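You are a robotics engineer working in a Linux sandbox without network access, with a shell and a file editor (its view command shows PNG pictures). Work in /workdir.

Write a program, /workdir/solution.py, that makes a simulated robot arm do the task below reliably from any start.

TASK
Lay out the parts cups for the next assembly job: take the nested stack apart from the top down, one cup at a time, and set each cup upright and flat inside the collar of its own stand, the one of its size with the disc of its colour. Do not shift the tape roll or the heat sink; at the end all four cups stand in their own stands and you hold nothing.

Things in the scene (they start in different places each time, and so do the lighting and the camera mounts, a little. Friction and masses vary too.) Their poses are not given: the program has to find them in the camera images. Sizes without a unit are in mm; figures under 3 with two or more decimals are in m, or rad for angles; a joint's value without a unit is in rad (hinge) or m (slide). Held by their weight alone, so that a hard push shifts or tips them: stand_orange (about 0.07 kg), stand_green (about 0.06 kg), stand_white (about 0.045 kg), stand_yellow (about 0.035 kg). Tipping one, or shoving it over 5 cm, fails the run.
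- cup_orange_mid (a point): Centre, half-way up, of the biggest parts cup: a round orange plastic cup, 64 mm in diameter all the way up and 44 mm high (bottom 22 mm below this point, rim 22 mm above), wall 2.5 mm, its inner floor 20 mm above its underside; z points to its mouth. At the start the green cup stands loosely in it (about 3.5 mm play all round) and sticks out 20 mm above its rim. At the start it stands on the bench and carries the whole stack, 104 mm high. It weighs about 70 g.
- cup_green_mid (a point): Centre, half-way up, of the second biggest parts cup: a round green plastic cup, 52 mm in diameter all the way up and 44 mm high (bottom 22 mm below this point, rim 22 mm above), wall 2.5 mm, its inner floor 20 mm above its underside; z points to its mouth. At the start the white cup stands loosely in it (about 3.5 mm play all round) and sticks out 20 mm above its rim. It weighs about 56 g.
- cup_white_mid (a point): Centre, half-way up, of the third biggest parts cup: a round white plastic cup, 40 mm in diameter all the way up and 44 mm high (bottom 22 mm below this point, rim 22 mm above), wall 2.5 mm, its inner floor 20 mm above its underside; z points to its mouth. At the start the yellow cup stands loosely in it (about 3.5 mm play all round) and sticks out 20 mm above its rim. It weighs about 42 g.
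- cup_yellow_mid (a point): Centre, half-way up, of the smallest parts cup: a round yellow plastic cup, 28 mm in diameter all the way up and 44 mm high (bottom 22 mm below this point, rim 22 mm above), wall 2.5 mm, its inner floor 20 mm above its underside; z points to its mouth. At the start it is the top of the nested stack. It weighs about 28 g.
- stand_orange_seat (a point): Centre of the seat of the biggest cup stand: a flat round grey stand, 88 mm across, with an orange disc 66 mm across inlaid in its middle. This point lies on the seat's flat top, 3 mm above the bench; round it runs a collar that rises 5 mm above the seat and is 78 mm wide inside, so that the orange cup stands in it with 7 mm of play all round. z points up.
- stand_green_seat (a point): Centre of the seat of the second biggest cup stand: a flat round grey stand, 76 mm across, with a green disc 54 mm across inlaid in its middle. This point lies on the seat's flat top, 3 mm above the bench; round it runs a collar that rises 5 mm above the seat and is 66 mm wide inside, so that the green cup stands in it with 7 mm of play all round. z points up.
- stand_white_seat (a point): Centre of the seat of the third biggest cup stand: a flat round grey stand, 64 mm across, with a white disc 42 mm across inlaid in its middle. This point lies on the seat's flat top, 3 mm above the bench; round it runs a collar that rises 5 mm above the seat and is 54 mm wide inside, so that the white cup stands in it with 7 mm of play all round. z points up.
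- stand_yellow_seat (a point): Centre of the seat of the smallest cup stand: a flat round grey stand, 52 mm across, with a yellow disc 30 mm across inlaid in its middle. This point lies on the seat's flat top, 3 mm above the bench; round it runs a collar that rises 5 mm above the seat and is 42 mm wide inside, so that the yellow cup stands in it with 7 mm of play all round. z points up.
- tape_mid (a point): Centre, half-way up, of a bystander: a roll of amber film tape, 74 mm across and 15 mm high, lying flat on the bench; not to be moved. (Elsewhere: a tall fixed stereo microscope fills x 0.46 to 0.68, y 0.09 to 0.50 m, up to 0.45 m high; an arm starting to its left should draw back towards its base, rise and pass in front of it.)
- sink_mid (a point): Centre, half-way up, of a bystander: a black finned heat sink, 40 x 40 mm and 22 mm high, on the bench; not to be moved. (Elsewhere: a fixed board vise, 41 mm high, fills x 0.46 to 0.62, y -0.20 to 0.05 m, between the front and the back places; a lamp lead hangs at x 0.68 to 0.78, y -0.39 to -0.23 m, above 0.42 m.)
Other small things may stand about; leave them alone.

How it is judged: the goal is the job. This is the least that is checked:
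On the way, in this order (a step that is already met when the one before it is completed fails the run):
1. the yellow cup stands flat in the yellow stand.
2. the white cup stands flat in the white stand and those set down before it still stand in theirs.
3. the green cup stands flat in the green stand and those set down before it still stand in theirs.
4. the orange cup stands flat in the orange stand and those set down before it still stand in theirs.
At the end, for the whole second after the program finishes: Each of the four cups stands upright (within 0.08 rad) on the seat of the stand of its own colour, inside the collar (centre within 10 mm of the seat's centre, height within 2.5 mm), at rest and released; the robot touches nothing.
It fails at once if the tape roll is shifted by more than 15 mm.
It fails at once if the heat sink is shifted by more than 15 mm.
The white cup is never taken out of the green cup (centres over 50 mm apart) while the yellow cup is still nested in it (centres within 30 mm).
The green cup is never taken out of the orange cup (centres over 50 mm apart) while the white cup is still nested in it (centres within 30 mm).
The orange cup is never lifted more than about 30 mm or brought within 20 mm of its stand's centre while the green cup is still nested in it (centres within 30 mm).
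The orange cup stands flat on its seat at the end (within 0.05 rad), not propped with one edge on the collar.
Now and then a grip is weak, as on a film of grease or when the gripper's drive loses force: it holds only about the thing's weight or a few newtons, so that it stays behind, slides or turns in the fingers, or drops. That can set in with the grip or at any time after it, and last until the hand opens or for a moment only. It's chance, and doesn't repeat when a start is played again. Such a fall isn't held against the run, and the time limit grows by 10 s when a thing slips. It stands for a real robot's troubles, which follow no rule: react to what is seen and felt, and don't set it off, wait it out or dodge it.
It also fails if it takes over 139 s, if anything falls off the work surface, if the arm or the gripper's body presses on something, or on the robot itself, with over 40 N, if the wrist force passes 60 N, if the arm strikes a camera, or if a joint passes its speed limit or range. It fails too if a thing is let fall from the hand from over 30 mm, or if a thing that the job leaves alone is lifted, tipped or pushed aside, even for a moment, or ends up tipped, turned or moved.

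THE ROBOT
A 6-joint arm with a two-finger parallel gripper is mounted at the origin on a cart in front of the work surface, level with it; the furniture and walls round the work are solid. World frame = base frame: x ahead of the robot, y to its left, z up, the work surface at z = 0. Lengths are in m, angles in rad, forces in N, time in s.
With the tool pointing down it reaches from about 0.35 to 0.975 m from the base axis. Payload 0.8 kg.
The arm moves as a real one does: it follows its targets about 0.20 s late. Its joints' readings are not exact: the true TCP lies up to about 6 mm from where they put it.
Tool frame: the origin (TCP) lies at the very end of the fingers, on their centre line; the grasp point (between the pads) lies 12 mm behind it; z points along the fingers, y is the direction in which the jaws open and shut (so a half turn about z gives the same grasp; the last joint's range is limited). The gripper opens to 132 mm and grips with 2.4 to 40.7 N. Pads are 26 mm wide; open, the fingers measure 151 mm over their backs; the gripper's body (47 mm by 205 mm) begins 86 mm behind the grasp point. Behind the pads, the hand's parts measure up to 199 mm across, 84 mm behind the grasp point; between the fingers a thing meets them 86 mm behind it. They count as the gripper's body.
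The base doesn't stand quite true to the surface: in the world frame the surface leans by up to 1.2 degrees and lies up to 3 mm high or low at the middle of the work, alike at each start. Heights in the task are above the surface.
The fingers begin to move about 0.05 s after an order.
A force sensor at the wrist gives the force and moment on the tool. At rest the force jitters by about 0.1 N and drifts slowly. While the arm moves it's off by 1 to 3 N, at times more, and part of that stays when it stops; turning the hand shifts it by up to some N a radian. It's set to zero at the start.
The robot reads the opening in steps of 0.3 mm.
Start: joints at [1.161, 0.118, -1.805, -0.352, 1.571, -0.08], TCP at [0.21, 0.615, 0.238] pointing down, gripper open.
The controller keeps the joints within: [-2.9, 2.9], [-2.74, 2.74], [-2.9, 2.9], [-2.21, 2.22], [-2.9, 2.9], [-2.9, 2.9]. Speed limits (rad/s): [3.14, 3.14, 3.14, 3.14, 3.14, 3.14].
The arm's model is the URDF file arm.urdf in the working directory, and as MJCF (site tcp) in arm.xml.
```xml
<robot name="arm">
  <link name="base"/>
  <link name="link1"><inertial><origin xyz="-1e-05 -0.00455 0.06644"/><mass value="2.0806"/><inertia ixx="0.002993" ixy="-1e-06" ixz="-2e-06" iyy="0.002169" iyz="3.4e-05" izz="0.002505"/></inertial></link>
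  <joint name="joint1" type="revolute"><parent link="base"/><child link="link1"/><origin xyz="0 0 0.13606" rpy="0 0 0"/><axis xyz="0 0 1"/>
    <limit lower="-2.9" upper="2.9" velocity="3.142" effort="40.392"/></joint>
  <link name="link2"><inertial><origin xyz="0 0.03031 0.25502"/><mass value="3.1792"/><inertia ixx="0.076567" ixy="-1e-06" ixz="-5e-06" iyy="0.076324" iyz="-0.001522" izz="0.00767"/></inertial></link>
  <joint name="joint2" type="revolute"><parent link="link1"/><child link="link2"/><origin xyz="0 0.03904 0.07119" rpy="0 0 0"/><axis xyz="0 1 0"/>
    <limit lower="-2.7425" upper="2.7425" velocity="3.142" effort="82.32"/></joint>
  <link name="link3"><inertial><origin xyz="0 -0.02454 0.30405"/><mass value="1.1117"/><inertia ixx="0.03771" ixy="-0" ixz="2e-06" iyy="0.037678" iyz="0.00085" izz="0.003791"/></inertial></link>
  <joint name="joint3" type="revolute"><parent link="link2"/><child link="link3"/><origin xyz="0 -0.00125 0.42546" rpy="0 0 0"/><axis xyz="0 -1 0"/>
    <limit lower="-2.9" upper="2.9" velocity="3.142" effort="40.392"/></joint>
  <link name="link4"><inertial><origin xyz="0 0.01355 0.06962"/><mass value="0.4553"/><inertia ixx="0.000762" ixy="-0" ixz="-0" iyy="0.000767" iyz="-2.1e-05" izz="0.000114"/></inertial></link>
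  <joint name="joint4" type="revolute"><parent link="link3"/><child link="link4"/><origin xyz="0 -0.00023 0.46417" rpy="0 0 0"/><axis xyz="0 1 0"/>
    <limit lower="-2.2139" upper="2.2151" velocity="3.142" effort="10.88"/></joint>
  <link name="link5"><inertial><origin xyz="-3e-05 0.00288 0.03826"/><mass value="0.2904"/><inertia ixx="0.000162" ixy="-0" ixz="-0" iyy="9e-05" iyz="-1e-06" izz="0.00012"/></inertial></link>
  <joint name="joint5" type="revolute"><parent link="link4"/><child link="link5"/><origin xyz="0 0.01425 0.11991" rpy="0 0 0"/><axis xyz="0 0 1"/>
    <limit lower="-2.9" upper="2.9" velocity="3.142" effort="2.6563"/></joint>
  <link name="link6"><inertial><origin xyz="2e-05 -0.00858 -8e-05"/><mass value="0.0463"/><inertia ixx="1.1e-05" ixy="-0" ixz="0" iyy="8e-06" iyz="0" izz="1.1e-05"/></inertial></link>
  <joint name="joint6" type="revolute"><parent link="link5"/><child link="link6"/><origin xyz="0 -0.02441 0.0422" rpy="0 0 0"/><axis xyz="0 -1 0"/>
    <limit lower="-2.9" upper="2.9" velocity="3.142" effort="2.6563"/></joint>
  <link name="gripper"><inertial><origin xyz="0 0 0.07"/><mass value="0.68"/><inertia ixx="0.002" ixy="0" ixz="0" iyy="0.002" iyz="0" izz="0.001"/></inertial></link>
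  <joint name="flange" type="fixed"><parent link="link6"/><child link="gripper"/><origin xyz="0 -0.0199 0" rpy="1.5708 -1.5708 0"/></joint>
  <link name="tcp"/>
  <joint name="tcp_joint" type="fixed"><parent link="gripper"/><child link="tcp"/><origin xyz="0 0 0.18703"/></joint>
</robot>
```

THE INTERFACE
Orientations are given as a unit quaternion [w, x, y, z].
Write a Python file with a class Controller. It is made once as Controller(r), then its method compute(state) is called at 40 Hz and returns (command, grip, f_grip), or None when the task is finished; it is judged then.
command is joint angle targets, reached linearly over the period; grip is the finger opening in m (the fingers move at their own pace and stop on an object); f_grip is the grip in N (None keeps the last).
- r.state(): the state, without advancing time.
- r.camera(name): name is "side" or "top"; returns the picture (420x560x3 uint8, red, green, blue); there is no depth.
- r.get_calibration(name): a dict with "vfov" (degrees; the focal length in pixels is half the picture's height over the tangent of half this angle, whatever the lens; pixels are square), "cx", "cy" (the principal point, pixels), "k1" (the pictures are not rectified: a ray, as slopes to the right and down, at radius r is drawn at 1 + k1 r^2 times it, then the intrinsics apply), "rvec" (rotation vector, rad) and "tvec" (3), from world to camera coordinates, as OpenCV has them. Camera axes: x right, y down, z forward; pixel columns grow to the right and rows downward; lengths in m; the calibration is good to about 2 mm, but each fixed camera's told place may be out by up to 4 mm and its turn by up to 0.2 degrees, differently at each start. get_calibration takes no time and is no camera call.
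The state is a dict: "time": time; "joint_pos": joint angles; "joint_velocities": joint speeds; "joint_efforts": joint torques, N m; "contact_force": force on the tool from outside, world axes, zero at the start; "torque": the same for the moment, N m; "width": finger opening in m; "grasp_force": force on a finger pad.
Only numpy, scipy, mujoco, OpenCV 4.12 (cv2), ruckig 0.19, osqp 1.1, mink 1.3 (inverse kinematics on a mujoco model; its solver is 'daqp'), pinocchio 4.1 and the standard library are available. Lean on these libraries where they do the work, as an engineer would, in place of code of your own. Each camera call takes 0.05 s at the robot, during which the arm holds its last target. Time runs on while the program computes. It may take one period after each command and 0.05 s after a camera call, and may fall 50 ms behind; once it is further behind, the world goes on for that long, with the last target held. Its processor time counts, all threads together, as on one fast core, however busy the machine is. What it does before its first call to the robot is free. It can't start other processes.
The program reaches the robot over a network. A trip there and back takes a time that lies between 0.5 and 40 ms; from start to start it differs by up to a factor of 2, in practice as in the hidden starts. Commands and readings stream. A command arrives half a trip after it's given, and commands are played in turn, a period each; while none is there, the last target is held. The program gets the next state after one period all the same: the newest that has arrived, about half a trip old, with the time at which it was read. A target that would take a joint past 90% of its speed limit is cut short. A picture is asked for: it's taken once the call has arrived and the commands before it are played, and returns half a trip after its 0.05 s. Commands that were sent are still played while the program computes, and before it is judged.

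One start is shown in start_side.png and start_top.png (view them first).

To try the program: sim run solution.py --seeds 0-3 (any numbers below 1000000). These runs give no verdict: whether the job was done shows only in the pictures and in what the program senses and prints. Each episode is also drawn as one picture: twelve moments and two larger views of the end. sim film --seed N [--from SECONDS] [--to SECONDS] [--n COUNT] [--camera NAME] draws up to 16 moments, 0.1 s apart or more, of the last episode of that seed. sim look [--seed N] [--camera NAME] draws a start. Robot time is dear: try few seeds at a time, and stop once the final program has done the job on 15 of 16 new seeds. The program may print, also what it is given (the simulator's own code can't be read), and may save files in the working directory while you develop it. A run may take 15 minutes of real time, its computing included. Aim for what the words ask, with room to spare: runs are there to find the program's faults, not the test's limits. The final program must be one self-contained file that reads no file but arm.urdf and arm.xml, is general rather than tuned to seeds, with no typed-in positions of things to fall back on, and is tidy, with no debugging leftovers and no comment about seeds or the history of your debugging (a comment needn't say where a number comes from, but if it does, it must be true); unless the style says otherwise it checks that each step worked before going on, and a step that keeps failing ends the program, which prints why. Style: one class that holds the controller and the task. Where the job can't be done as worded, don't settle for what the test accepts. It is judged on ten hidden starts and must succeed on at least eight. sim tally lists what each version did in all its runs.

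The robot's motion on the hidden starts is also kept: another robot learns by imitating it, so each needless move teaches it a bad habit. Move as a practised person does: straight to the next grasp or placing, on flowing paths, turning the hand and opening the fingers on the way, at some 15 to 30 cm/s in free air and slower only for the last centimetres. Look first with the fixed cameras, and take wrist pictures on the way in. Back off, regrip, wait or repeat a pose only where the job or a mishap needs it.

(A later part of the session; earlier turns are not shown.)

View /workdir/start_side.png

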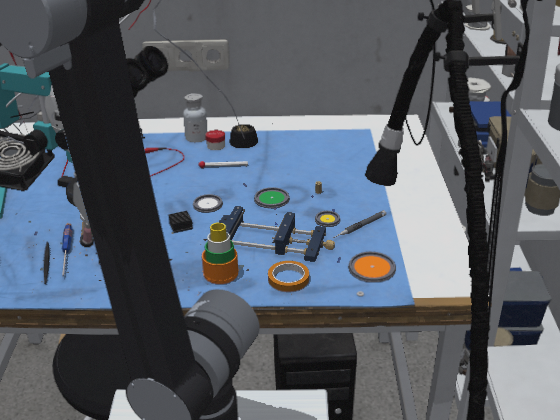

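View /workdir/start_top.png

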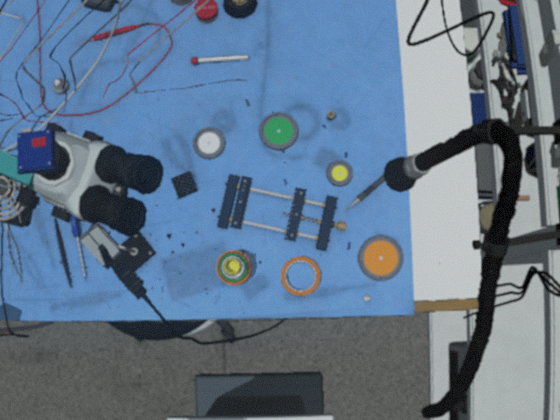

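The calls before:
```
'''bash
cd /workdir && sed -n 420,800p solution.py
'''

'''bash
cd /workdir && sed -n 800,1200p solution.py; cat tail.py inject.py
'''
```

```text
        """How far the open hand must be above a pose to be free of the cup."""
        bottom, axis = self.cups[name]
        top = max(bottom[2], bottom[2] + HEIGHT * axis[2]) + RADIUS[name] * np.hypot(*axis[:2])
        return max(top + 0.016 + 0.013 * abs(np.sin(pose[4])) - pose[2], 0.0)

    def lift_to_clear(self, name):
        """How far a cup must go straight up before it may move sideways."""
        return HEIGHT - NEST_STEP + 0.006 if self.host(name) else 0.02

    def cups_near(self, pose):
        return [name for name, cup in self.cups.items() if np.linalg.norm(self.middle(*cup)[:2] - pose[:2]) < 0.06]

    @staticmethod
    def middle(bottom, axis):
        return bottom + axis * HEIGHT / 2

    def in_hand(self, name, width, position, rotation):
        """A cup's pose in the tool frame, once the jaws have centred and squared it."""
        centre, axis = rotation.T @ (self.middle(*self.cups[name]) - position), rotation.T @ self.cups[name][1]
        axis = unit(axis * ([0, 1, 0] if abs(axis[1]) > 0.7 else [1, 0, 1]))
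        return SimpleNamespace(name=name, width=width, taken_at=position,
                               axis=axis, bottom=centre * [1, 0, 1] - axis * HEIGHT / 2)

    @staticmethod
    def held_pose(held, position, rotation):
        return position + rotation @ held.bottom, rotation @ held.axis

    def pose_to_put(self, held, yaw, spot=None):
        """The hand pose with this yaw that stands a held cup on its seat, or lays it on a spot."""
        lean = np.arctan2(held.axis[0], -held.axis[2])
        if spot is None:
            point, goal = held.bottom, self.seats[held.name]
        else:
            lean = 0.0 if held.axis[1] else lean - np.copysign(np.pi / 2, lean)
            point, goal = self.middle(held.bottom, held.axis), spot + RADIUS[held.name] * UP
        pose = np.array([0, 0, 0, yaw, lean])
        pose[:3] = goal - hand_rotation(pose) @ point
        return pose

    def grasps_upright(self, name):
        """Grasps round a standing cup's rim, the better first, as lists that differ only in yaw."""
        bottom, axis = self.cups[name]
        depth = 0.015 if self.host(name) else 0.018
        for lean in (0.0, 0.12, -0.12, 0.24, -0.24):
            tcp = bottom + axis * (HEIGHT - depth + 0.013 * abs(lean))
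            yield [np.r_[tcp, yaw, lean] for yaw in self.yaws(tcp, self.pose[3])[:14]]

    def grasps_tipped(self, name, cup, leans, heights, skews=(0.0,), end_to_end=False):
        """Grasps of a tipped cup at heights along it, the hand leaning towards its mouth."""
        bottom, axis = cup
        lowest = min(bottom[2], bottom[2] + HEIGHT * axis[2]) - RADIUS[name] * np.hypot(*axis[:2])
        heading = np.arctan2(axis[1], axis[0]) + (0 if end_to_end else np.pi / 2)
        yaws = [yaw for yaw in heading + np.pi * np.arange(-3, 3) if self.within_wrist_range(bottom, yaw)]
        yaws.sort(key=lambda yaw: abs(yaw - self.pose[3]))
        shallows = (0, 0.012 if end_to_end else 0.007)
        for skew, shallow, lean, height, yaw in itertools.product(skews, shallows, leans, heights, yaws):
            if self.within_wrist_range(bottom, yaw + skew):
                pose = np.r_[bottom + height * axis + shallow * UP, yaw + skew, lean * np.sign(np.cos(yaw - heading))]
                below_pad = PAD_DEPTH * np.cos(lean) + 0.013 * abs(np.sin(lean))
                pose[2] = max(pose[2], max(lowest, 0) + 0.004 + below_pad)
                pose[:3] += PAD_DEPTH * hand_rotation(pose)[:, 2]
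                yield [pose]

    def grasps_inverted(self, name):
        """Grasps of an upside-down cup, leaning so that it can be laid on its side."""
        centre = self.middle(*self.cups[name])
        for lean, height in itertools.product((0.785, 0.6), (0.008, 0.016)):
            aside = max(0.005 + PAD_DEPTH * np.sin(lean) + 0.013 * np.cos(lean) - RADIUS[name], 0)
            for yaw, sign in itertools.product(self.yaws(centre, self.pose[3])[::2], (1, -1)):
                pose = np.r_[centre + height * UP, yaw, sign * lean]
                fingers = hand_rotation(pose)[:, 2]
                pose[:3] += PAD_DEPTH * fingers - aside * unit(fingers * [1, 1, 0])
                yield [pose]

    @staticmethod
    def within_wrist_range(point, yaw):
        return -4.2 < yaw - np.arctan2(point[1], point[0]) < 1.1

    def yaws(self, point, yaw_before):
        """Yaws in order of nearness to the last one and to the side camera's line of sight.

        With the jaws along that line, every way a cup can slip in them shows in the picture.
        """
        sight = point - self.cameras["side"].centre
        sight = np.arctan2(sight[1], sight[0])
        yaws = [yaw for yaw in np.r_[yaw_before, sight + np.arange(-4.0, 1.5, 0.2)]
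                if self.within_wrist_range(point, yaw)]
        return sorted(yaws, key=lambda yaw: abs(np.sin(yaw - sight)) * abs(yaw - sight) + 0.5 * abs(yaw - yaw_before))

    def first_clear(self, name, poses, opening, rise):
        """The first pose with room for the open hand, there and above it, or else the roomiest."""
        best = (-np.inf, None)
        for pose in poses:
            if any(np.all(np.abs(pose - bad) < [0.005, 0.005, 0.005, 0.15, 0.15]) for bad in self.blocked):
                continue
            room = self.room([pose, raised(pose, rise)], opening, ignore=name).min()
            if room >= 0:
                return room, pose
            if room > best[0] + 0.001:
                best = (room, pose)
        return best

    def plan_transfer(self, name):
        """Choose how to take a cup and where to put it, keeping clear of everything else.

        A tipped cup is taken with the hand leaning and is righted by leaning back.  Where there
        is no room for that, or it is upside down, it is first laid on a free spot.
        """
        cup, width = self.cups[name], 2 * RADIUS[name]
        tilt = np.arccos(cup[1][2])
        leans = tilt * np.array([0.5, 0.4, 0.6, 0.3, 0.7])
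        if tilt < 0.25:
            ways = [(self.grasps_upright(name), width, self.place_on_seat)]
        elif tilt > 2.4:
            ways = [(self.grasps_inverted(name), width, self.place_on_spot)]
        else:
            ways = [(self.grasps_tipped(name, cup, leans, (0.029, 0.038)), width, self.place_on_seat)]
            if tilt > 0.9:
                across = self.grasps_tipped(name, cup, (0, 0.3, -0.3, 0.6, -0.6), (0.02, 0.01, 0.034), (0, 0.25, -0.25))
                ways.append((across, width, self.place_on_spot))
            if 1.25 < tilt < 1.9:
                lengthwise = self.grasps_tipped(name, cup, [0.0], [HEIGHT / 2], (0, 0.2, -0.2), end_to_end=True)
                ways.append((lengthwise, HEIGHT, self.place_on_spot))
        plans = []
        for way in ways:
            plans.append(self.best_plan(name, *way))
            if plans[-1].room >= -0.002:
                break
        plan = max(plans, key=lambda plan: plan.room)
        if plan.room <= TIGHTEST:
            raise RuntimeError(f"there is no room for the hand round the {name} cup")
        return plan

    def best_plan(self, name, grasps, width, find_place):
        """The first of the grasps with room both to take the cup and to put it down, or the roomiest."""
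        best = SimpleNamespace(room=TIGHTEST)
        attempts = 0
        for gap, poses in itertools.product((0.022, 0.012), grasps):
            room_to_take, grasp = self.first_clear(name, poses, width + gap, self.lift_to_clear(name) + 0.02)
            if room_to_take > best.room + 0.001:
                held = self.in_hand(name, width, grasp[:3], hand_rotation(grasp))
                room_to_put, place, spot = find_place(held, grasp)
                room = min(room_to_take, room_to_put)
                attempts += 1
                if room > best.room:
                    best = SimpleNamespace(room=room, grasp=grasp, width=width, gap=gap, place=place, spot=spot)
            if best.room >= -0.001 or attempts >= 10:
                break
        return best

    def place_on_seat(self, held, grasp):
        places = [self.pose_to_put(held, yaw) for yaw in self.yaws(self.seats[held.name], grasp[3])]
        places = places if abs(places[0][4]) > 0.3 else places[:14]
        return *self.first_clear(held.name, places, held.width + 0.022, HOVER + 0.015), None

    def place_on_spot(self, held, grasp):
        """The nearest free spot on the mat, and a way to lay the cup there, to stand it up from."""
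        name = held.name
        things = [(seat, RADIUS[n] + STAND_RIM) for n, seat in self.seats.items()]
        things += [(self.middle(*cup), RADIUS[n]) for n, cup in self.cups.items() if n != name]
        things += [(bottom, radius) for bottom, radius, _ in self.clutter]
        spots = self.bench_grid(0.0, step=0.02)[4:-2, 5:-5].reshape(-1, 3)
        gaps = np.min([np.linalg.norm((spots - point)[:, :2], axis=1) - radius for point, radius in things], axis=0)
        spots = sorted(spots[gaps > 0.05], key=lambda spot: np.linalg.norm(spot - grasp[:3]))
        spots = (spot for spot in spots if self.furniture_distance(spot) > 0.05)
        for spot in itertools.islice(spots, 0, 18, 3):
            for yaw in self.yaws(spot, grasp[3]):
                place = self.pose_to_put(held, yaw, spot)
                cup = self.held_pose(held, place[:3], hand_rotation(place))
                sight = unit((spot - self.cameras["side"].centre) * [1, 1, 0])
                if abs(sight @ cup[1]) < 0.6:       # the side camera should see which end is which
                    continue
                regrasps = [poses[0] for poses in self.grasps_tipped(name, cup, [np.pi / 4], [0.029])]
                if all(self.first_clear(name, poses, held.width + 0.022, HOVER)[0] >= 0 for poses in (regrasps, [place])):
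                    return 0.0, place, spot
        return -1.0, None, None

    def best_viewpoint(self, places, chance):
        """A nearby hand pose that leaves the likely places open to both cameras, and which those are."""
        best = (-np.inf, None, None)
        for x, y in itertools.product((0.36, 0.46, 0.58, 0.70), (0.01, -0.08, -0.17)):
            pose = np.array([x, y, 0.2, np.clip(self.pose[3], -0.5, 0.3), 0.0])
            if self.room([pose], self.grip)[0] >= 0:
                q = self.data.qpos.copy()
                seen = np.all([self.in_sight(camera, q, places) for camera in self.cameras.values()], axis=0)
                merit = chance[seen].sum() / chance.sum() - 0.5 * np.linalg.norm(pose[:3] - self.pose[:3])
                if merit > best[0]:
                    best = (merit, pose, seen)
        return best[1:]

    def plan_path(self, goal, width, lift=None, lead=0.0):
        """A low, smooth arch: straight up out of the present place, then over to the goal."""
        start = self.pose
        entering = start[1] > WORK_AREA[1, 1] + 0.1
        if lift is None:
            lift = max([self.rise_to_clear(name, start) for name in self.cups_near(start)], default=0.0)
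        column = [raised(start + lead, lift + more) for more in (0, 0.015, 0.03)]
        free = column[np.minimum(self.room(column, width), 0).round(3).argmax()]
        before = AROUND_MICROSCOPE[-1] if entering else free[:3]
        span = goal[:2] - before[:2]
        if np.linalg.norm(span) < 0.02 and np.abs(goal - start)[3:].max() < 0.3:
            return np.array([start, free, goal] if free[2] < goal[2] else [start, goal])
        across = unit(np.array([-span[1], span[0]]))
        shapes = itertools.product(np.arange(0, 0.121, 0.015), (0, -0.03, 0.03, -0.06, 0.06, -0.1, 0.1))
        shapes = sorted(shapes, key=lambda shape: shape[0] + 0.6 * abs(shape[1]))[:36]
        routes = [(extra, [before[:2] + span / 2 + bow * across]) for extra, bow in shapes]
        detours = [(extra, [hub, hub]) for extra in (0.03, 0.07) for hub in OPEN_AIR]
        best = (-np.inf, None)
        for i, (extra, vias) in enumerate(routes + detours):
            if i == len(routes) and best[0] > TIGHTEST:
                break
            floor = min(free[2], goal[2]) + 0.025 + extra
            z_out, z_in = max(free[2] + 0.02, floor), max(goal[2] + 0.025, floor)
            head = AROUND_MICROSCOPE if entering else [[*free[:2], z_out]]
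            middle = [[*via, (head[-1][2] + z_in) / 2] for via in vias]
            arch = self.spline([free[:3], *head, *middle, [*goal[:2], z_in], goal[:3]], free[3:], goal[3:])
            room = self.room(arch[np.linspace(0, len(arch) - 1, 19).astype(int)], width)
            spare = room[1:-1].min() - min(0.010, room[0] - 0.002, room[-1] - 0.002)
            if spare > best[0]:
                best = (spare, arch)
            if spare >= 0:
                break
        if best[0] < -0.015:
            raise RuntimeError("there is no clear path for the hand")
        return np.vstack([start, start + lead, best[1]])

    @staticmethod
    def spline(points, turn_from, turn_to):
        """Poses along a B-spline, turning the hand in step with the distance covered."""
        n = len(points)
        knots = np.r_[0, 0, np.linspace(0, 1, n - 1), 1, 1]
        xyz = BSpline(knots, np.array(points, float), 2)(np.linspace(0, 1, 120))
        covered = np.r_[0, np.cumsum(np.linalg.norm(np.diff(xyz, axis=0) * [1, 1, 0.02], axis=1))]
        return np.c_[xyz, turn_from + np.outer(smoothstep(covered / covered[-1]), turn_to - turn_from)]

    def drop_line(self, goal):
        """Straight down to the goal, making up any sideways difference early."""
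        u = np.linspace(0, 1, 20)
        line = self.pose + np.outer(1 - (1 - ramp(u, 0, 0.6)) ** 2, goal - self.pose)
        line[:, 2] = self.pose[2] + u * (goal[2] - self.pose[2])
        return line

    # ------------------------------------------------------------------ motion

    def command(self, pose):
        self.pose = np.array(pose)
        q = self.inverse(pose, self.q, steps=3)[0]
        self.q = self.q + (q - self.q) / max(1.0, np.abs(q - self.q).max() / (2.0 * DT))
        yield

    @staticmethod
    def timed(path, speed, leave, arrive):
        """Poses along a path, one per period: slow near both ends and in tight bends."""
        path = np.array(path)
        weights = np.array([1, 1, 1, 0.18, 0.25])
        s = np.r_[0, np.cumsum(np.linalg.norm(np.diff(path * weights, axis=0), axis=1) + 1e-9)]
        fine = np.linspace(0, s[-1], max(int(s[-1] / 0.001), 5))
        points = np.column_stack([np.interp(fine, s, column) for column in path.T])
        limit = np.minimum(speed, np.minimum(leave + 2.5 * fine, arrive + 2.5 * (s[-1] - fine)))
        smooth = gaussian_filter1d(np.gradient(points[:, :3], fine, axis=0), 8, axis=0, mode="nearest")
        bend = np.linalg.norm(np.gradient(smooth, fine, axis=0), axis=1)
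        limit = np.minimum(limit, np.sqrt(0.9 / (bend + 1e-6)))
        pace = gaussian_filter1d(1 / limit, 4, mode="nearest")
        clock = np.r_[0, np.cumsum(np.diff(fine) * pace[1:])]
        request, profile = ruckig.InputParameter(1), ruckig.Trajectory(1)
        request.target_position = [clock[-1]]
        request.max_velocity, request.max_acceleration, request.max_jerk = [1.0], [10.0], [200.0]
        ruckig.Ruckig(1).calculate(request, profile)
        ticks = [profile.at_time(min(t, profile.duration))[0][0]
                 for t in np.arange(DT, profile.duration + DT, DT)]
        return np.column_stack([np.interp(ticks, clock, column) for column in points.T])

    def follow(self, path, speed, arrive=0.6 * NEAR, opening=None):
        """Run along a path, setting the fingers on the way.  Returns None, or why it stopped."""
        poses = self.timed(path, speed, NEAR, arrive)
        limit = max(BUMP_FORCE, np.linalg.norm(self.state["contact_force"]) + BUMP_FORCE / 2)
        start, slack = self.pose, 0
        for i, pose in enumerate(poses):
            if opening is not None:
                away = np.linalg.norm(pose[:3] - start[:3]) > 0.035 or i > len(poses) / 2
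                self.grip += np.clip(opening - self.grip, -0.08 * DT, 0.08 * DT) * away
            yield from self.command(pose)
            not_yet_lifted = self.held and np.linalg.norm(self.hand()[0] - start[:3]) < 0.004
            slack = slack + 1 if not_yet_lifted and self.state["grasp_force"] < SLACK_FORCE else 0
            if slack >= 3 and np.linalg.norm(start[:3] - self.held.taken_at) < 0.005:
                yield from self.command(start)
                yield from self.release()
                return SLACK_GRIP
            if self.dropped():
                for ahead in np.cumsum(np.linspace(1, 0, 8)).astype(int):
                    yield from self.command(poses[min(i + ahead, len(poses) - 1)])
                return "it slipped out of the fingers"
            if np.linalg.norm(self.state["contact_force"]) > limit:
                yield from self.command(poses[max(i - 14, 0)])
                return "the hand bumped into something"
        return None

    def rise(self, distance):
        return (yield from self.follow([self.pose, raised(self.pose, distance)], CARRY, arrive=2 * NEAR))

    def settle(self, tolerance):
        """Let the arm catch up with its target.  Returns None, or why it cannot."""
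        for _ in range(32):
            position = self.hand()[0]
            if np.linalg.norm(self.state["contact_force"]) > BUMP_FORCE:
                yield from self.command(np.r_[position + 0.003 * UP, self.pose[3:]])
                return "the hand bumped into something"
            if np.linalg.norm(position - self.pose[:3]) < tolerance:
                break
            yield
        return None

    # ------------------------------------------------------------------ kinematics and clearance

    def build_model(self):
        """The arm in the bench frame, with its outline and the things to keep away from."""
        with open("arm.xml") as file:
            xml = file.read()
        for line, geoms in ARM_GEOMS.items():
            xml = xml.replace(line, line + geoms)
        things = [f"{kind}_{name}" for kind in ("cup", "stand") for name in RADIUS]
        things += [f"clutter_{i}" for i in range(MAX_CLUTTER)]
        scene = "".join(f"<geom {attributes}/>" for _, attributes in FURNITURE)
        scene += "".join(f'<body name="{thing}" mocap="true" pos="0 0 -1">'
                         f'<geom name="{thing}" type="cylinder" size=".06 .06"/></body>' for thing in things)
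        defaults = ('<option><flag midphase="disable"/></option><default>'
                    '<geom contype="0" conaffinity="1" margin=".04" group="1"/><default class="arm">'
                    '<geom contype="1" conaffinity="0" margin="0" group="0"/></default></default>')
        self.model = mujoco.MjModel.from_xml_string(xml.replace("<worldbody>", defaults + "<worldbody>" + scene))
        base = self.model.body("link1")
        base.pos = self.tilt.apply(base.pos) + self.origin
        base.quat = np.roll(self.tilt.as_quat(), 1)
        self.data = mujoco.MjData(self.model)
        self.wanted = np.zeros(self.model.ngeom)
        self.wanted[:len(FURNITURE)] = [distance for distance, _ in FURNITURE]
        for thing in things:
            self.wanted[self.model.geom(thing).id] = 0.010 if thing.startswith("clutter") else 0.003
        self.ik = mink.Configuration(self.model)
        self.task = mink.FrameTask("tcp", "site", position_cost=1.0, orientation_cost=0.3)
        self.limits = [mink.ConfigurationLimit(self.model, min_distance_from_limits=0.05),
                       mink.VelocityLimit(self.model, {f"joint{i}": 0.6 for i in range(1, 7)})]

    def forward(self, q):
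        self.data.qpos[:] = q
        mujoco.mj_kinematics(self.model, self.data)
        return self.data.site_xpos[0].copy(), self.data.site_xmat[0].reshape(3, 3).copy()

    def hand(self):
        """Where the hand is now."""
        return self.forward(self.state["joint_pos"] - self.zero)

    def inverse(self, pose, q, steps=12, tolerance=1e-4):
        """Joint angles for a hand pose, and whether they reach it."""
        rotation = mink.SO3.from_matrix(hand_rotation(pose))
        self.task.set_target(mink.SE3.from_rotation_and_translation(rotation, np.array(pose[:3])))
        self.ik.update(q)
        for _ in range(steps):
            step = mink.solve_ik(self.ik, [self.task], 1.0, "daqp", damping=1e-8, limits=self.limits)
            self.ik.integrate_inplace(step, 1.0)
            if np.abs(step).max() ** 2 < tolerance:
                break
        return self.ik.q, np.linalg.norm(self.task.compute_error(self.ik)) < 0.01

    def put_cylinder(self, thing, bottom, axis, radius, height):
        mocap = self.model.body(thing).mocapid[0]
        self.data.mocap_pos[mocap] = bottom + axis * height / 2
        mujoco.mju_quatZ2Vec(self.data.mocap_quat[mocap], axis)
        self.model.geom(thing).size[:2] = radius, height / 2

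    def arrange_model(self, width, ignore=None):
        """Bring the model's things, fingers and held cup up to date."""
        for name, radius in RADIUS.items():
            bottom, axis = self.cups[name]
            if name == ignore or (self.held and name == self.held.name):
                bottom = 10 * UP
            self.put_cylinder(f"cup_{name}", bottom, axis, radius, HEIGHT)
            self.put_cylinder(f"stand_{name}", self.seats[name] - SEAT_Z * UP, UP, radius + STAND_RIM, COLLAR_Z)
        for i, (bottom, radius, height) in enumerate(self.clutter[:MAX_CLUTTER]):
            self.put_cylinder(f"clutter_{i}", bottom, UP, radius, height)
        for side, part in itertools.product((-1, 1), ("tip", "shank", "root")):
            geom = self.model.geom(f"{part}{side}")
```

```text
            geom = self.model.geom(f"{part}{side}")
            geom.pos[1] = side * (width / 2 + geom.size[1])
        geom = self.model.geom("held")
        if self.held:
            geom.pos = self.model.site("tcp").pos + self.held.bottom + self.held.axis * HEIGHT / 2
            geom.size[:2] = RADIUS[self.held.name], HEIGHT / 2
            mujoco.mju_quatZ2Vec(geom.quat, self.held.axis)
        else:
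            geom.pos, geom.size[:2] = [0, 0, 0.04], 0.01

    def room(self, poses, width, ignore=None):
        """For each of a run of hand poses, the distance to spare between the robot and all else."""
        self.arrange_model(width, ignore)
        q = self.q
        if np.abs(poses[0] - self.pose)[[0, 1, 3, 4]].max() > 0.02:
            azimuth = np.arctan2(poses[0][1], poses[0][0])
            q = np.r_[azimuth, REACHING, np.clip(azimuth - poses[0][3] - np.pi / 2, -2.8, 2.8)]
        spare = []
        for pose in poses:
            q, reached = self.inverse(pose, q, tolerance=4e-3)
            self.forward(q)
            mujoco.mj_collision(self.model, self.data)
            contact = self.data.contact
            gaps = contact.dist - self.wanted[contact.geom1] - self.wanted[contact.geom2]
            touching = contact.dist < 0.0005     # the depth of an overlap is not to be relied on
            spare.append((gaps - 0.02 * touching).min(initial=0.015) if reached else -1.0)
        return np.array(spare)

    def in_sight(self, camera, q, points):
        """Which points the robot, at these joint angles, leaves open to a camera."""
        self.forward(q)
        robot_only, hit = np.array([1, 0, 0, 0, 0, 0], np.uint8), np.zeros(1, np.int32)
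        rays = points - camera.centre
        blocked_at = np.array([mujoco.mj_ray(self.model, self.data, camera.centre, ray, robot_only, 1, -1, hit)
                               for ray in rays])
        return (blocked_at < 0) | (blocked_at > 1)

    # ------------------------------------------------------------------ cameras

    def read_calibration(self, name):
        told = self.r.get_calibration(name)
        rotation = Rotation.from_rotvec(told["rvec"])
        return SimpleNamespace(
            focal=210 / np.tan(np.radians(told["vfov"]) / 2), k1=told["k1"],
            principal=np.array([told["cx"], told["cy"]]),
            rotation=(rotation * self.tilt.inv()).as_matrix(),
            centre=self.tilt.apply(-rotation.inv().apply(told["tvec"])) + self.origin)

    @staticmethod
    def project(camera, points):
        local = (points - camera.centre) @ camera.rotation.T
        slope = local[..., :2] / local[..., 2:]
        radial = 1 + camera.k1 * (slope[..., :1] ** 2 + slope[..., 1:] ** 2)
        return slope * radial * camera.focal + camera.principal

    def snap(self, name):
        """A picture, with how much each pixel looks like each colour, and the hand's pose in it."""
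        before = self.r.state()
        image = self.r.camera(name)
        self.state = self.r.state()
        share = ramp(self.state["time"] - PICTURE_AGE, before["time"], self.state["time"] + 1e-6)
        q = before["joint_pos"] + share * (self.state["joint_pos"] - before["joint_pos"]) - self.zero
        hue, saturation, value = cv2.split(cv2.cvtColor(image.astype(np.float32) / 255, cv2.COLOR_RGB2HSV))
        vivid = ramp(saturation, 0.12, 0.33)
        turned = np.where(hue > 330, hue - 360, hue)
        maps = {colour: vivid * ramp(turned, lo - 4, lo + 2) * ramp(turned, hi + 4, hi - 2) * ramp(value, 0.08, 0.14)
                for colour, (lo, hi) in HUES.items()}
        maps["white"] = ramp(saturation, 0.30, 0.12) * ramp(value, 0.20, 0.30)
        maps["mat"] = vivid * (hue > 180) * (hue < 240)
        maps["solid"] = 1 - maps["mat"]
        maps["bright"] = value
        return SimpleNamespace(camera=self.cameras[name], image=image, maps=maps, q=q)

    @staticmethod
    def sample(image, pixels):
        flat = pixels.reshape(-1, pixels.shape[-2], 2).astype(np.float32)
        values = cv2.remap(image, flat, None, cv2.INTER_LINEAR)
        return values.reshape(pixels.shape[:-1] + image.shape[2:])

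    def cylinder_score(self, view, colour, bottom, axis, radius, height, ends=(0, 1), solid=False):
        """The mean step from a colour inside each cylinder's silhouette to another outside it.

        `ends` picks the bottom arc (0) and the top arc (1); the two sides always count.
        With `solid`, any mat that shows inside the silhouette counts against it.
        """
        axis = np.broadcast_to(axis, bottom.shape)
        sight = unit(bottom + axis * height / 2 - view.camera.centre)
        side = unit(np.cross(sight, axis))
        far = np.cross(axis, side) * np.where((sight * axis).sum(-1, keepdims=True) < 0, 1, -1)
        bottom, axis, side, far = (v[:, None] for v in (bottom, axis, side, far))
        angle, rung = np.linspace(0, np.pi, 13)[:, None], np.linspace(0, height, 7)[:, None]
        curves = [bottom + end * height * axis + radius * (np.cos(angle) * side + (2 * end - 1) * np.sin(angle) * far)
                  for end in ends]
        curves += [bottom + sign * radius * side + rung * axis for sign in (-1, 1)]
        curves = [self.project(view.camera, curve) for curve in curves]
        pixels = np.concatenate([(curve[:, 1:] + curve[:, :-1]) / 2 for curve in curves], 1)
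        chords = np.concatenate([np.diff(curve, axis=1) for curve in curves], 1)
        normals = unit(chords)[..., ::-1] * [1, -1]
        centre = self.project(view.camera, bottom + axis * height / 2)
        normals *= np.sign(((pixels - centre) * normals).sum(-1, keepdims=True))
        image = view.maps[colour]
        steps = sum(weight * (self.sample(image, pixels - reach * normals) - self.sample(image, pixels + reach * normals))
                    for reach, weight in ((0.8, 0.6), (2.0, 0.4)))
        if solid:
            steps -= 0.8 * self.sample(view.maps["mat"], centre + 0.7 * (pixels - centre))
        return np.average(steps, axis=1, weights=np.linalg.norm(chords, axis=-1))

    def bench_grid(self, z, step=0.002):
        x, y = (np.arange(lo, hi, step) for lo, hi in WORK_AREA.T)
        return np.stack([*np.meshgrid(x, y, indexing="ij"), np.full((len(x), len(y)), z)], -1)

    def ring_mean(self, view, colour, z, inner, outer):
        """For every place on the bench, the share of a colour in a ring round it at height z."""
        flat = self.sample(view.maps[colour], self.project(view.camera, self.bench_grid(z)))
        reach = np.arange(-int(outer / 0.002), int(outer / 0.002) + 1) * 0.002
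        distance = np.hypot(*np.meshgrid(reach, reach))
        kernel = ((distance >= inner) & (distance <= outer)).astype(np.float32)
        return cv2.filter2D(flat, -1, kernel / kernel.sum())

    def peak(self, score, z, what, least):
        index = np.unravel_index(score.argmax(), score.shape)
        if score[index] < least:
            raise RuntimeError(f"cannot find {what}")
        return self.bench_grid(z)[index]

    def fit_upright(self, views, colour, guess, radius, height, span, ends=(0, 1)):
        """Refine where an upright cylinder stands, at the height of the guess."""
        def score(xy):
            bottom = np.c_[xy, np.full(len(xy), guess[2])]
            return np.mean([self.cylinder_score(v, colour, bottom, UP, radius, height, ends) for v in views], 0)
        xy, quality = search(score, guess[:2], [span, span], first=int(span / 0.0015) + 3)
        return np.r_[xy, guess[2]], quality

    def fit_rim(self, view, name, bottom, span):
        """Where an upright cup stands, from its upper part alone."""
        found, quality = self.fit_upright([view], name, bottom + (HEIGHT - NEST_STEP) * UP, RADIUS[name],
                                          NEST_STEP, span, ends=(1,))
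        return np.r_[found[:2], bottom[2]], quality

    def fit_nested(self, views, name, bottom, span):
        """Where a cup of the stack stands, from the part of it that sticks out."""
        hidden = HEIGHT - NEST_STEP - 0.002 if bottom[2] > NEST_STEP / 2 else 0.0
        found, quality = self.fit_upright(views, name, bottom + hidden * UP, RADIUS[name], HEIGHT - hidden, span)
        return np.r_[found[:2], bottom[2]], quality

    def fit_stand(self, view, name, guess, span):
        """Refine a seat's position from the stand's outline and, seen from above, its disc."""
        def score(xy):
            foot = np.c_[xy, np.zeros(len(xy))]
            fit = self.cylinder_score(view, "solid", foot, UP, RADIUS[name] + STAND_RIM - 0.002, COLLAR_Z)
            if view.camera is self.cameras["top"]:
                disc = "bright" if name == "white" else name
                fit += self.cylinder_score(view, disc, foot + SEAT_Z * UP, UP, RADIUS[name] + 0.0016, 0.0)
            return fit
        xy, quality = search(score, guess[:2], [span, span], first=int(span / 0.0015) + 3)
        return np.r_[xy, SEAT_Z], quality

    def find_everything(self):
        """The first look: stands, stack and bystanders, and the side camera tied to the top one."""
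        top, side = self.snap("top"), self.snap("side")
        self.first_views = [top, side]
        for name, radius in RADIUS.items():
            score = (self.ring_mean(top, name, SEAT_Z, 0.004, radius - 0.002)
                     * self.ring_mean(top, "solid", COLLAR_Z, radius + 0.003, radius + 0.009)
                     * self.ring_mean(top, "mat", SEAT_Z, radius + 0.015, radius + 0.021))
            guess = self.peak(score, SEAT_Z, f"the {name} stand", 0.35)
            self.seats[name] = self.fit_stand(top, name, guess, 0.004)[0]
        self.align_side_camera(side)
        levels = {name: NEST_STEP * i for i, name in enumerate(reversed(RADIUS))}
        score = (self.ring_mean(top, "yellow", levels["yellow"] + HEIGHT, 0.0, 0.012)
                 * self.ring_mean(top, "green", levels["green"] + HEIGHT, 0.021, 0.027)
                 * self.ring_mean(top, "orange", HEIGHT, 0.027, 0.033))
        guess = self.peak(score, 0.0, "the stack of cups", 0.02)
        for name, level in levels.items():
            guess = self.fit_nested([top, side], name, np.r_[guess[:2], level], 0.003 if level else 0.006)[0]
            self.cups[name] = (guess, UP)
        self.stack_start = self.cups["orange"][0]
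        self.find_clutter(top, side)

    def align_side_camera(self, side):
        """Correct the side camera's pose so that it sees the stands where the top camera does."""
        camera = side.camera
        fits = [self.fit_stand(side, name, seat, 0.027) for name, seat in self.seats.items()]
        seen = self.project(camera, np.array([seat for seat, _ in fits]))
        weights = ramp(np.array([quality for _, quality in fits]), 0.3, 0.6)[:, None] / 0.3
        seats = np.array(list(self.seats.values()))
        told = SimpleNamespace(**vars(camera))

        def misfit(x):
            camera.rotation = Rotation.from_rotvec(0.003 * x[:3]).as_matrix() @ told.rotation
            camera.centre = told.centre + 0.004 * x[3:]
            return np.r_[((self.project(camera, seats) - seen) * weights).ravel(), x]
        misfit(least_squares(misfit, np.zeros(6), loss="soft_l1", f_scale=2.0).x)

    def find_clutter(self, top, side):
        """Whatever else lies on the mat, as cylinders to keep away from."""
        grid = self.bench_grid(0.01)
        pixels = self.project(top.camera, grid)
        bright = self.sample(top.maps["bright"], pixels)
        mask = (self.sample(top.maps["mat"], pixels) < 0.5) | (bright < 0.35 * np.median(bright))
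        mask = cv2.morphologyEx(mask.astype(np.uint8), cv2.MORPH_OPEN, np.ones((3, 3), np.uint8))
        known = np.array([*self.seats.values(), self.cups["orange"][0]])
        count, labels, stats, _ = cv2.connectedComponentsWithStats(mask)
        for label in range(1, count):
            corner, size, area = stats[label, :2], stats[label, 2:4], stats[label, 4]
            if area < 16 or size.max() > 45 or corner.min() == 0 or (corner + size == mask.shape[::-1]).any():
                continue
            centre, radius = cv2.minEnclosingCircle((1000 * grid[labels == label][:, :2]).astype(np.float32))
            bottom = np.r_[centre, 0] / 1000
            if np.linalg.norm(known - bottom, axis=1).min() < 0.04 or self.furniture_distance(bottom) < 0.015:
                continue
            column = bottom + np.outer([0.045, 0.055], UP)
            tall = radius < 30 and self.sample(side.maps["solid"], self.project(side.camera, column)).min() > 0.5
            self.clutter.append((bottom, radius / 1000, min(0.075 if tall else 0.023, 4 * radius / 1000)))

    def furniture_distance(self, point):
        spare = f"clutter_{MAX_CLUTTER - 1}"
        self.put_cylinder(spare, point, UP, 0.001, 0.02)
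        self.forward(self.q)
        probe = self.model.geom(spare).id
        distance = min(mujoco.mj_geomDistance(self.model, self.data, probe, geom, 0.1, None)
                       for geom in range(1, len(FURNITURE)))
        self.put_cylinder(spare, -UP, UP, 0.001, 0.02)
        return distance

    def find_hand(self, view):
        """How far from where the joints put it the top camera sees the hand, and how clearly."""
        position, rotation = self.forward(view.q)
        half_x, half_y, height = PLATE
        outward = np.sign(rotation[:2, 1] @ position[:2])       # the forearm hides the other half
        edges = [([s * half_x, outward * y, -height], [s, 0, 0]) for s in (-1, 1) for y in np.linspace(0.055, 0.092, 6)]
        edges += [([x, outward * half_y, -height], [0, outward, 0]) for x in np.linspace(-0.014, 0.014, 10)]
        points, directions = (np.array(part) @ rotation.T for part in zip(*edges))
        points += position
        normals = unit(self.project(view.camera, points + 1e-3 * directions) - self.project(view.camera, points))

        def score(xy):
            pixels = self.project(view.camera, points + np.c_[xy, np.zeros(len(xy))][:, None])
            inside, outside = (self.sample(view.maps["bright"], pixels + s * normals) for s in (-1.0, 1.0))
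            return ((inside - outside) / (inside + outside + 0.1)).mean(-1)
        xy, quality = search(score, [0, 0], [0.014, 0.014], first=21)
        return np.r_[xy, 0], quality

    def align_hand(self):
        """Shift all that the cameras have seen into the arm's own frame; returns the shift."""
        offset, quality = self.find_hand(self.snap("top"))
        self.alignments += 1
        if quality < 0.12:
            self.say("the hand is not clear in the top picture; keeping the told calibration")
            return np.zeros(3)
        for camera in self.cameras.values():
            camera.centre = camera.centre - offset
        self.seats = {name: seat - offset for name, seat in self.seats.items()}
        self.cups = {name: (bottom - offset, axis) for name, (bottom, axis) in self.cups.items()}
        self.clutter = [(bottom - offset, *size) for bottom, *size in self.clutter]
        return -offset

    def look_at_held(self):
        """How the cup sits in the fingers, and whether it has clearly shifted, slid or turned."""
        view = self.snap("side")
        position, rotation = self.forward(view.q)
        held = self.held
        across = np.cross([0, 1, 0], held.axis)

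        def cup(x):
            axis = np.cos(x[:, 2:]) * held.axis + np.sin(x[:, 2:]) * across
            return held.bottom + x[:, :1] * across + x[:, 1:2] * held.axis, axis

        def score(x):
            bottom, axis = cup(x)
            fit = self.cylinder_score(view, held.name, position + bottom @ rotation.T, axis @ rotation.T,
                                      RADIUS[held.name], 0.028, ends=(0,))
            return fit - np.abs(x) @ [3.0, 5.0, 0.4]
        x, quality = search(score, [0, -0.005, 0], [0.012, 0.010, 0.3], first=9)
        clear = np.array([abs(x[0]) > 0.005, x[1] < -0.004, abs(x[2]) > 0.15])
        if quality < 0.35:
            return held, False
        bottom, axis = cup(x[None] * [1, clear[1], clear[2]])
        return SimpleNamespace(**{**vars(held), "bottom": bottom[0], "axis": axis[0]}), clear.any()

    def locate(self, name, views, near=None):
        """A cup's pose, however it lies, from both pictures; None if it is not to be seen."""
        radius = RADIUS[name]
        whole_views = views
        views = [self.without_background(name, view, first) for view, first in zip(views, self.first_views)]

        def score(centres, axes):
            axes = np.broadcast_to(axes, centres.shape)
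            fit = np.mean([self.cylinder_score(view, name, centres - axes * HEIGHT / 2, axes, radius, HEIGHT, solid=True)
                           for view in views], axis=0)
            lowest = centres[:, 2] - np.abs(axes[:, 2]) * HEIGHT / 2 - radius * np.hypot(axes[:, 0], axes[:, 1])
            return fit + 30 * np.minimum(lowest + 0.001, 0)

        def refine(centre, axis):
            across = np.linalg.svd(axis[None])[2][1:]
            x = np.r_[centre, 0, 0]
            for scale in (1, 1, 0.6, 0.4, 0.25):
                x, quality = search(lambda p: score(p[:, :3], unit(axis + p[:, 3:] @ across)), x,
                                    scale * np.array([0.003, 0.003, 0.003, 0.15, 0.15]), first=3, rounds=1)
            return quality, x[:3], unit(axis + x[3:] @ across)

        def standing_in(floor):
            """Flat on its seat or in the next cup, judged by its upper part, as the rest may be hidden."""
            def upper(xy):
                base = np.c_[xy, np.full(len(xy), floor[2] + HEIGHT - NEST_STEP)]
                return sum(weight * self.cylinder_score(view, name, base, UP, radius, NEST_STEP, ends, solid=True)
                           for view, ends, weight in zip(views, ((0, 1), (1,)), (0.3, 0.7)))
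            xy, quality = search(upper, floor[:2], [0.006, 0.006])
            return quality - 0.05, np.r_[xy, floor[2] + HEIGHT / 2], UP

        larger = list(RADIUS)[list(RADIUS).index(name) + 1:]
        floors = [self.seats[name]] + [self.cups[other][0] + NEST_STEP * UP for other in larger[:1]]
        fits = [standing_in(floor) for floor in floors]
        if near:
            fits.append(refine(self.middle(*near), near[1]))
        if not near or max(fit[0] for fit in fits) < CUP_SEEN:
            angles = [(0, 0)] + [(tilt, turn * 2 * np.pi / n) for tilt, n, turns in
                                 ((0.5, 6, 6), (1.05, 10, 10), (np.pi / 2, 16, 8)) for turn in range(turns)]
            axes = Rotation.from_euler("yz", angles).apply(UP)
            shifts = np.array(list(itertools.product((-0.005, 0, 0.005), repeat=3)))
            starts = []
            for blob in self.colour_blobs(name, views):
                values = score(np.tile(blob + shifts, (len(axes), 1)), np.repeat(axes, len(shifts), axis=0))
                starts += [(row.max(), blob + shifts[row.argmax()], axis)
                           for row, axis in zip(values.reshape(len(axes), -1), axes)]
            fits += [refine(*start[1:]) for start in sorted(starts, key=lambda start: -start[0])[:5]]
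        quality, centre, axis = max(fits, key=lambda fit: fit[0])
        if quality < CUP_SEEN:
            return None
        axis = self.towards_mouth(name, whole_views, centre, axis)
        return centre - axis * HEIGHT / 2, axis

    def without_background(self, name, view, first):
        """A copy of a view in which things of the cup's colour that were there all along are faint."""
        change = np.abs(cv2.GaussianBlur(view.image.astype(np.float32) - first.image, (0, 0), 0.6)).max(-1)
        weight = 0.3 + 0.7 * ramp(change, 7, 16)
        corners = self.stack_start + np.array(list(itertools.product((-0.03, 0.03), (-0.033, 0.033), (0, 0.105))))
        cv2.fillConvexPoly(weight, cv2.convexHull(self.project(view.camera, corners).astype(np.int32)), 1.0)
        return SimpleNamespace(camera=view.camera, maps={**view.maps, name: view.maps[name] * weight})

    def colour_blobs(self, name, views):
        """The few places where both pictures show a cup-sized patch of its colour."""
        patches = []
        for view in views:
            size = 0.4 * RADIUS[name] * view.camera.focal / np.linalg.norm(view.camera.centre - self.seats[name])
            inner, outer = (cv2.GaussianBlur(view.maps[name], (0, 0), k * size) for k in (1.5, 4.0))
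            patches.append(np.maximum(inner - outer, 0))
        grid = np.stack([self.bench_grid(z, step=0.004) for z in np.arange(0.014, 0.11, 0.004)])
        score = np.prod([self.sample(patch, self.project(view.camera, grid)) for patch, view in zip(patches, views)], 0)
        grid, score, blobs = grid.reshape(-1, 3), score.ravel(), []
        while len(blobs) < 5 and score.max() > 0.01:
            blobs.append(grid[score.argmax()])
            score[np.linalg.norm(grid - blobs[-1], axis=1) < 0.025] = 0
        return blobs

    def towards_mouth(self, name, views, centre, axis):
        """The axis turned to point at the open end, which is unevenly shaded where the underside is plain."""
        across = np.linalg.svd(axis[None])[2][1:]
        angle = np.linspace(0, 2 * np.pi, 24, endpoint=False)
        circle = np.c_[np.cos(angle), np.sin(angle)] @ across
        disc = np.concatenate([share * (RADIUS[name] - 0.003) * circle for share in np.sqrt(np.linspace(0.02, 1, 8))])
        shifts = np.array(list(itertools.product(np.linspace(-1, 1, 5), repeat=2)))[:, None]
        # With no end in sight: the heavy bottom tends to lie lower, and a cup points as it was laid.
        bottom, expected = self.cups[name]
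        laid_here = np.linalg.norm(self.middle(bottom, expected) - centre) < 0.03 and expected[2] < 0.5
        evidence = 0.3 * axis[2] + 0.15 * (axis @ expected) * laid_here
        for view, (least_facing, plain) in zip(views, PLAIN_END):
            facing = unit(view.camera.centre - centre) @ axis
            pixels = self.project(view.camera, centre + np.sign(facing) * axis * HEIGHT / 2 + disc) + shifts
            on_cup = self.sample(view.maps[name], pixels) > 0.5
            if abs(facing) > least_facing and on_cup.mean(axis=1).min() > 0.4:
                shade = np.where(on_cup, self.sample(view.image.astype(np.float32), pixels).mean(-1), np.nan)
                low, mid, high = np.nanpercentile(shade, [10, 50, 90], axis=1)
                unevenness = ((high - low) / mid).min()
                evidence += facing * np.clip(np.log2(unevenness / plain + 1e-3), -1.5, 1.5)
        return axis if evidence >= 0 else -axis

import pickle, os
Base = Controller
class Controller(Base):
    def __init__(s, r):
        s.L=[]; s.V=[]; s.E=[]
        Base.__init__(s, r)
        s.cal={n:r.get_calibration(n) for n in('top','side')}
    def scene(s):
        import copy
        return copy.deepcopy(dict(cups=s.cups,seats=s.seats,clutter=s.clutter,held=s.held,cameras=s.cameras,done=s.done))
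    def snap(s,name):
        b=s.r.state(); v=Base.snap(s,name); s.V.append(dict(name=name,image=v.image,q=v.q,before=b,after=s.state,**s.scene())); return v
    def look_at_held(s):
        o=Base.look_at_held(s); o[1] and print('   held',np.round((o[0].bottom-s.held.bottom)*1e3,1),o[0].axis.round(2)); return o
    def find_hand(s,v):
        o=Base.find_hand(s,v); print('   hand',np.round(o[0]*1e3,1),round(float(o[1]),2)); return o
    def fit_rim(s,v,n,b,sp):
        o=Base.fit_rim(s,v,n,b,sp); (len(s.done)==4 or o[1]<.8 or n not in s.done) and print('   rim',n,np.round((o[0]-b)[:2]*1e3,1),round(float(o[1]),2)); return o
    def lower(s,t):
        k=len(s.L); h=yield from Base.lower(s,t); e=[l[3]-t[:3] for l in s.L[k:] if l[3][2]-t[2]<.0055]; e and print('   at collar',np.round(e[0][:2]*1e3,1),end=''); print('   touch',h and round(h*1e3,1),np.round(1e3*(s.hand()[0]-t[:3]),1)); return h
    def compute(s,st):
        try: o=Base.compute(s,st)
        except Exception:
            import traceback; print(traceback.format_exc()); o=None
        s.L.append((st,s.pose.copy(),s.grip,s.hand()[0],s.held.name if s.held else None))
        if o is None:
            s.snap('side'); v=s.snap('top')
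            pickle.dump((s.L,s.V,s.zero,s.cal),open('/workdir/runs/r%d.pkl'%os.getpid(),'wb')); print('log',os.getpid())
        return o

Logged = Controller
class Controller(Logged):
    """Development only: lets go of each cup once, at a random moment."""
    def __init__(s,r):
        Logged.__init__(s,r); s.rng=np.random.default_rng(int(abs(s.cal['top']['tvec'][0])*1e7)); s.hit=set(); s.t0=None; s.until=-1
    def compute(s,st):
        o=Logged.compute(s,st)
        if o is None: return o
        t=st['time']
        if s.held and s.held.name not in s.hit:
            if s.t0 is None: s.t0=t+s.rng.uniform(*WINDOW)
            if t>s.t0:
                s.hit.add(s.held.name); s.t0=None; s.until=t+.25; s.w=s.held.width+.003
                print('   INJECT',s.held.name,round(t,2),s.held_pose(s.held,*s.hand())[0].round(3))
        if t<s.until: return o[0],s.w,o[2]
        return o
    def towards_mouth(s,n,v,c,a):
        o=Logged.towards_mouth(s,n,v,c,a)
        if WRONG and abs(o[2])<.4 and not getattr(s,'lied',0)>=2:
            s.lied=getattr(s,'lied',0)+1; print('   LIE'); return -o
        return o
```

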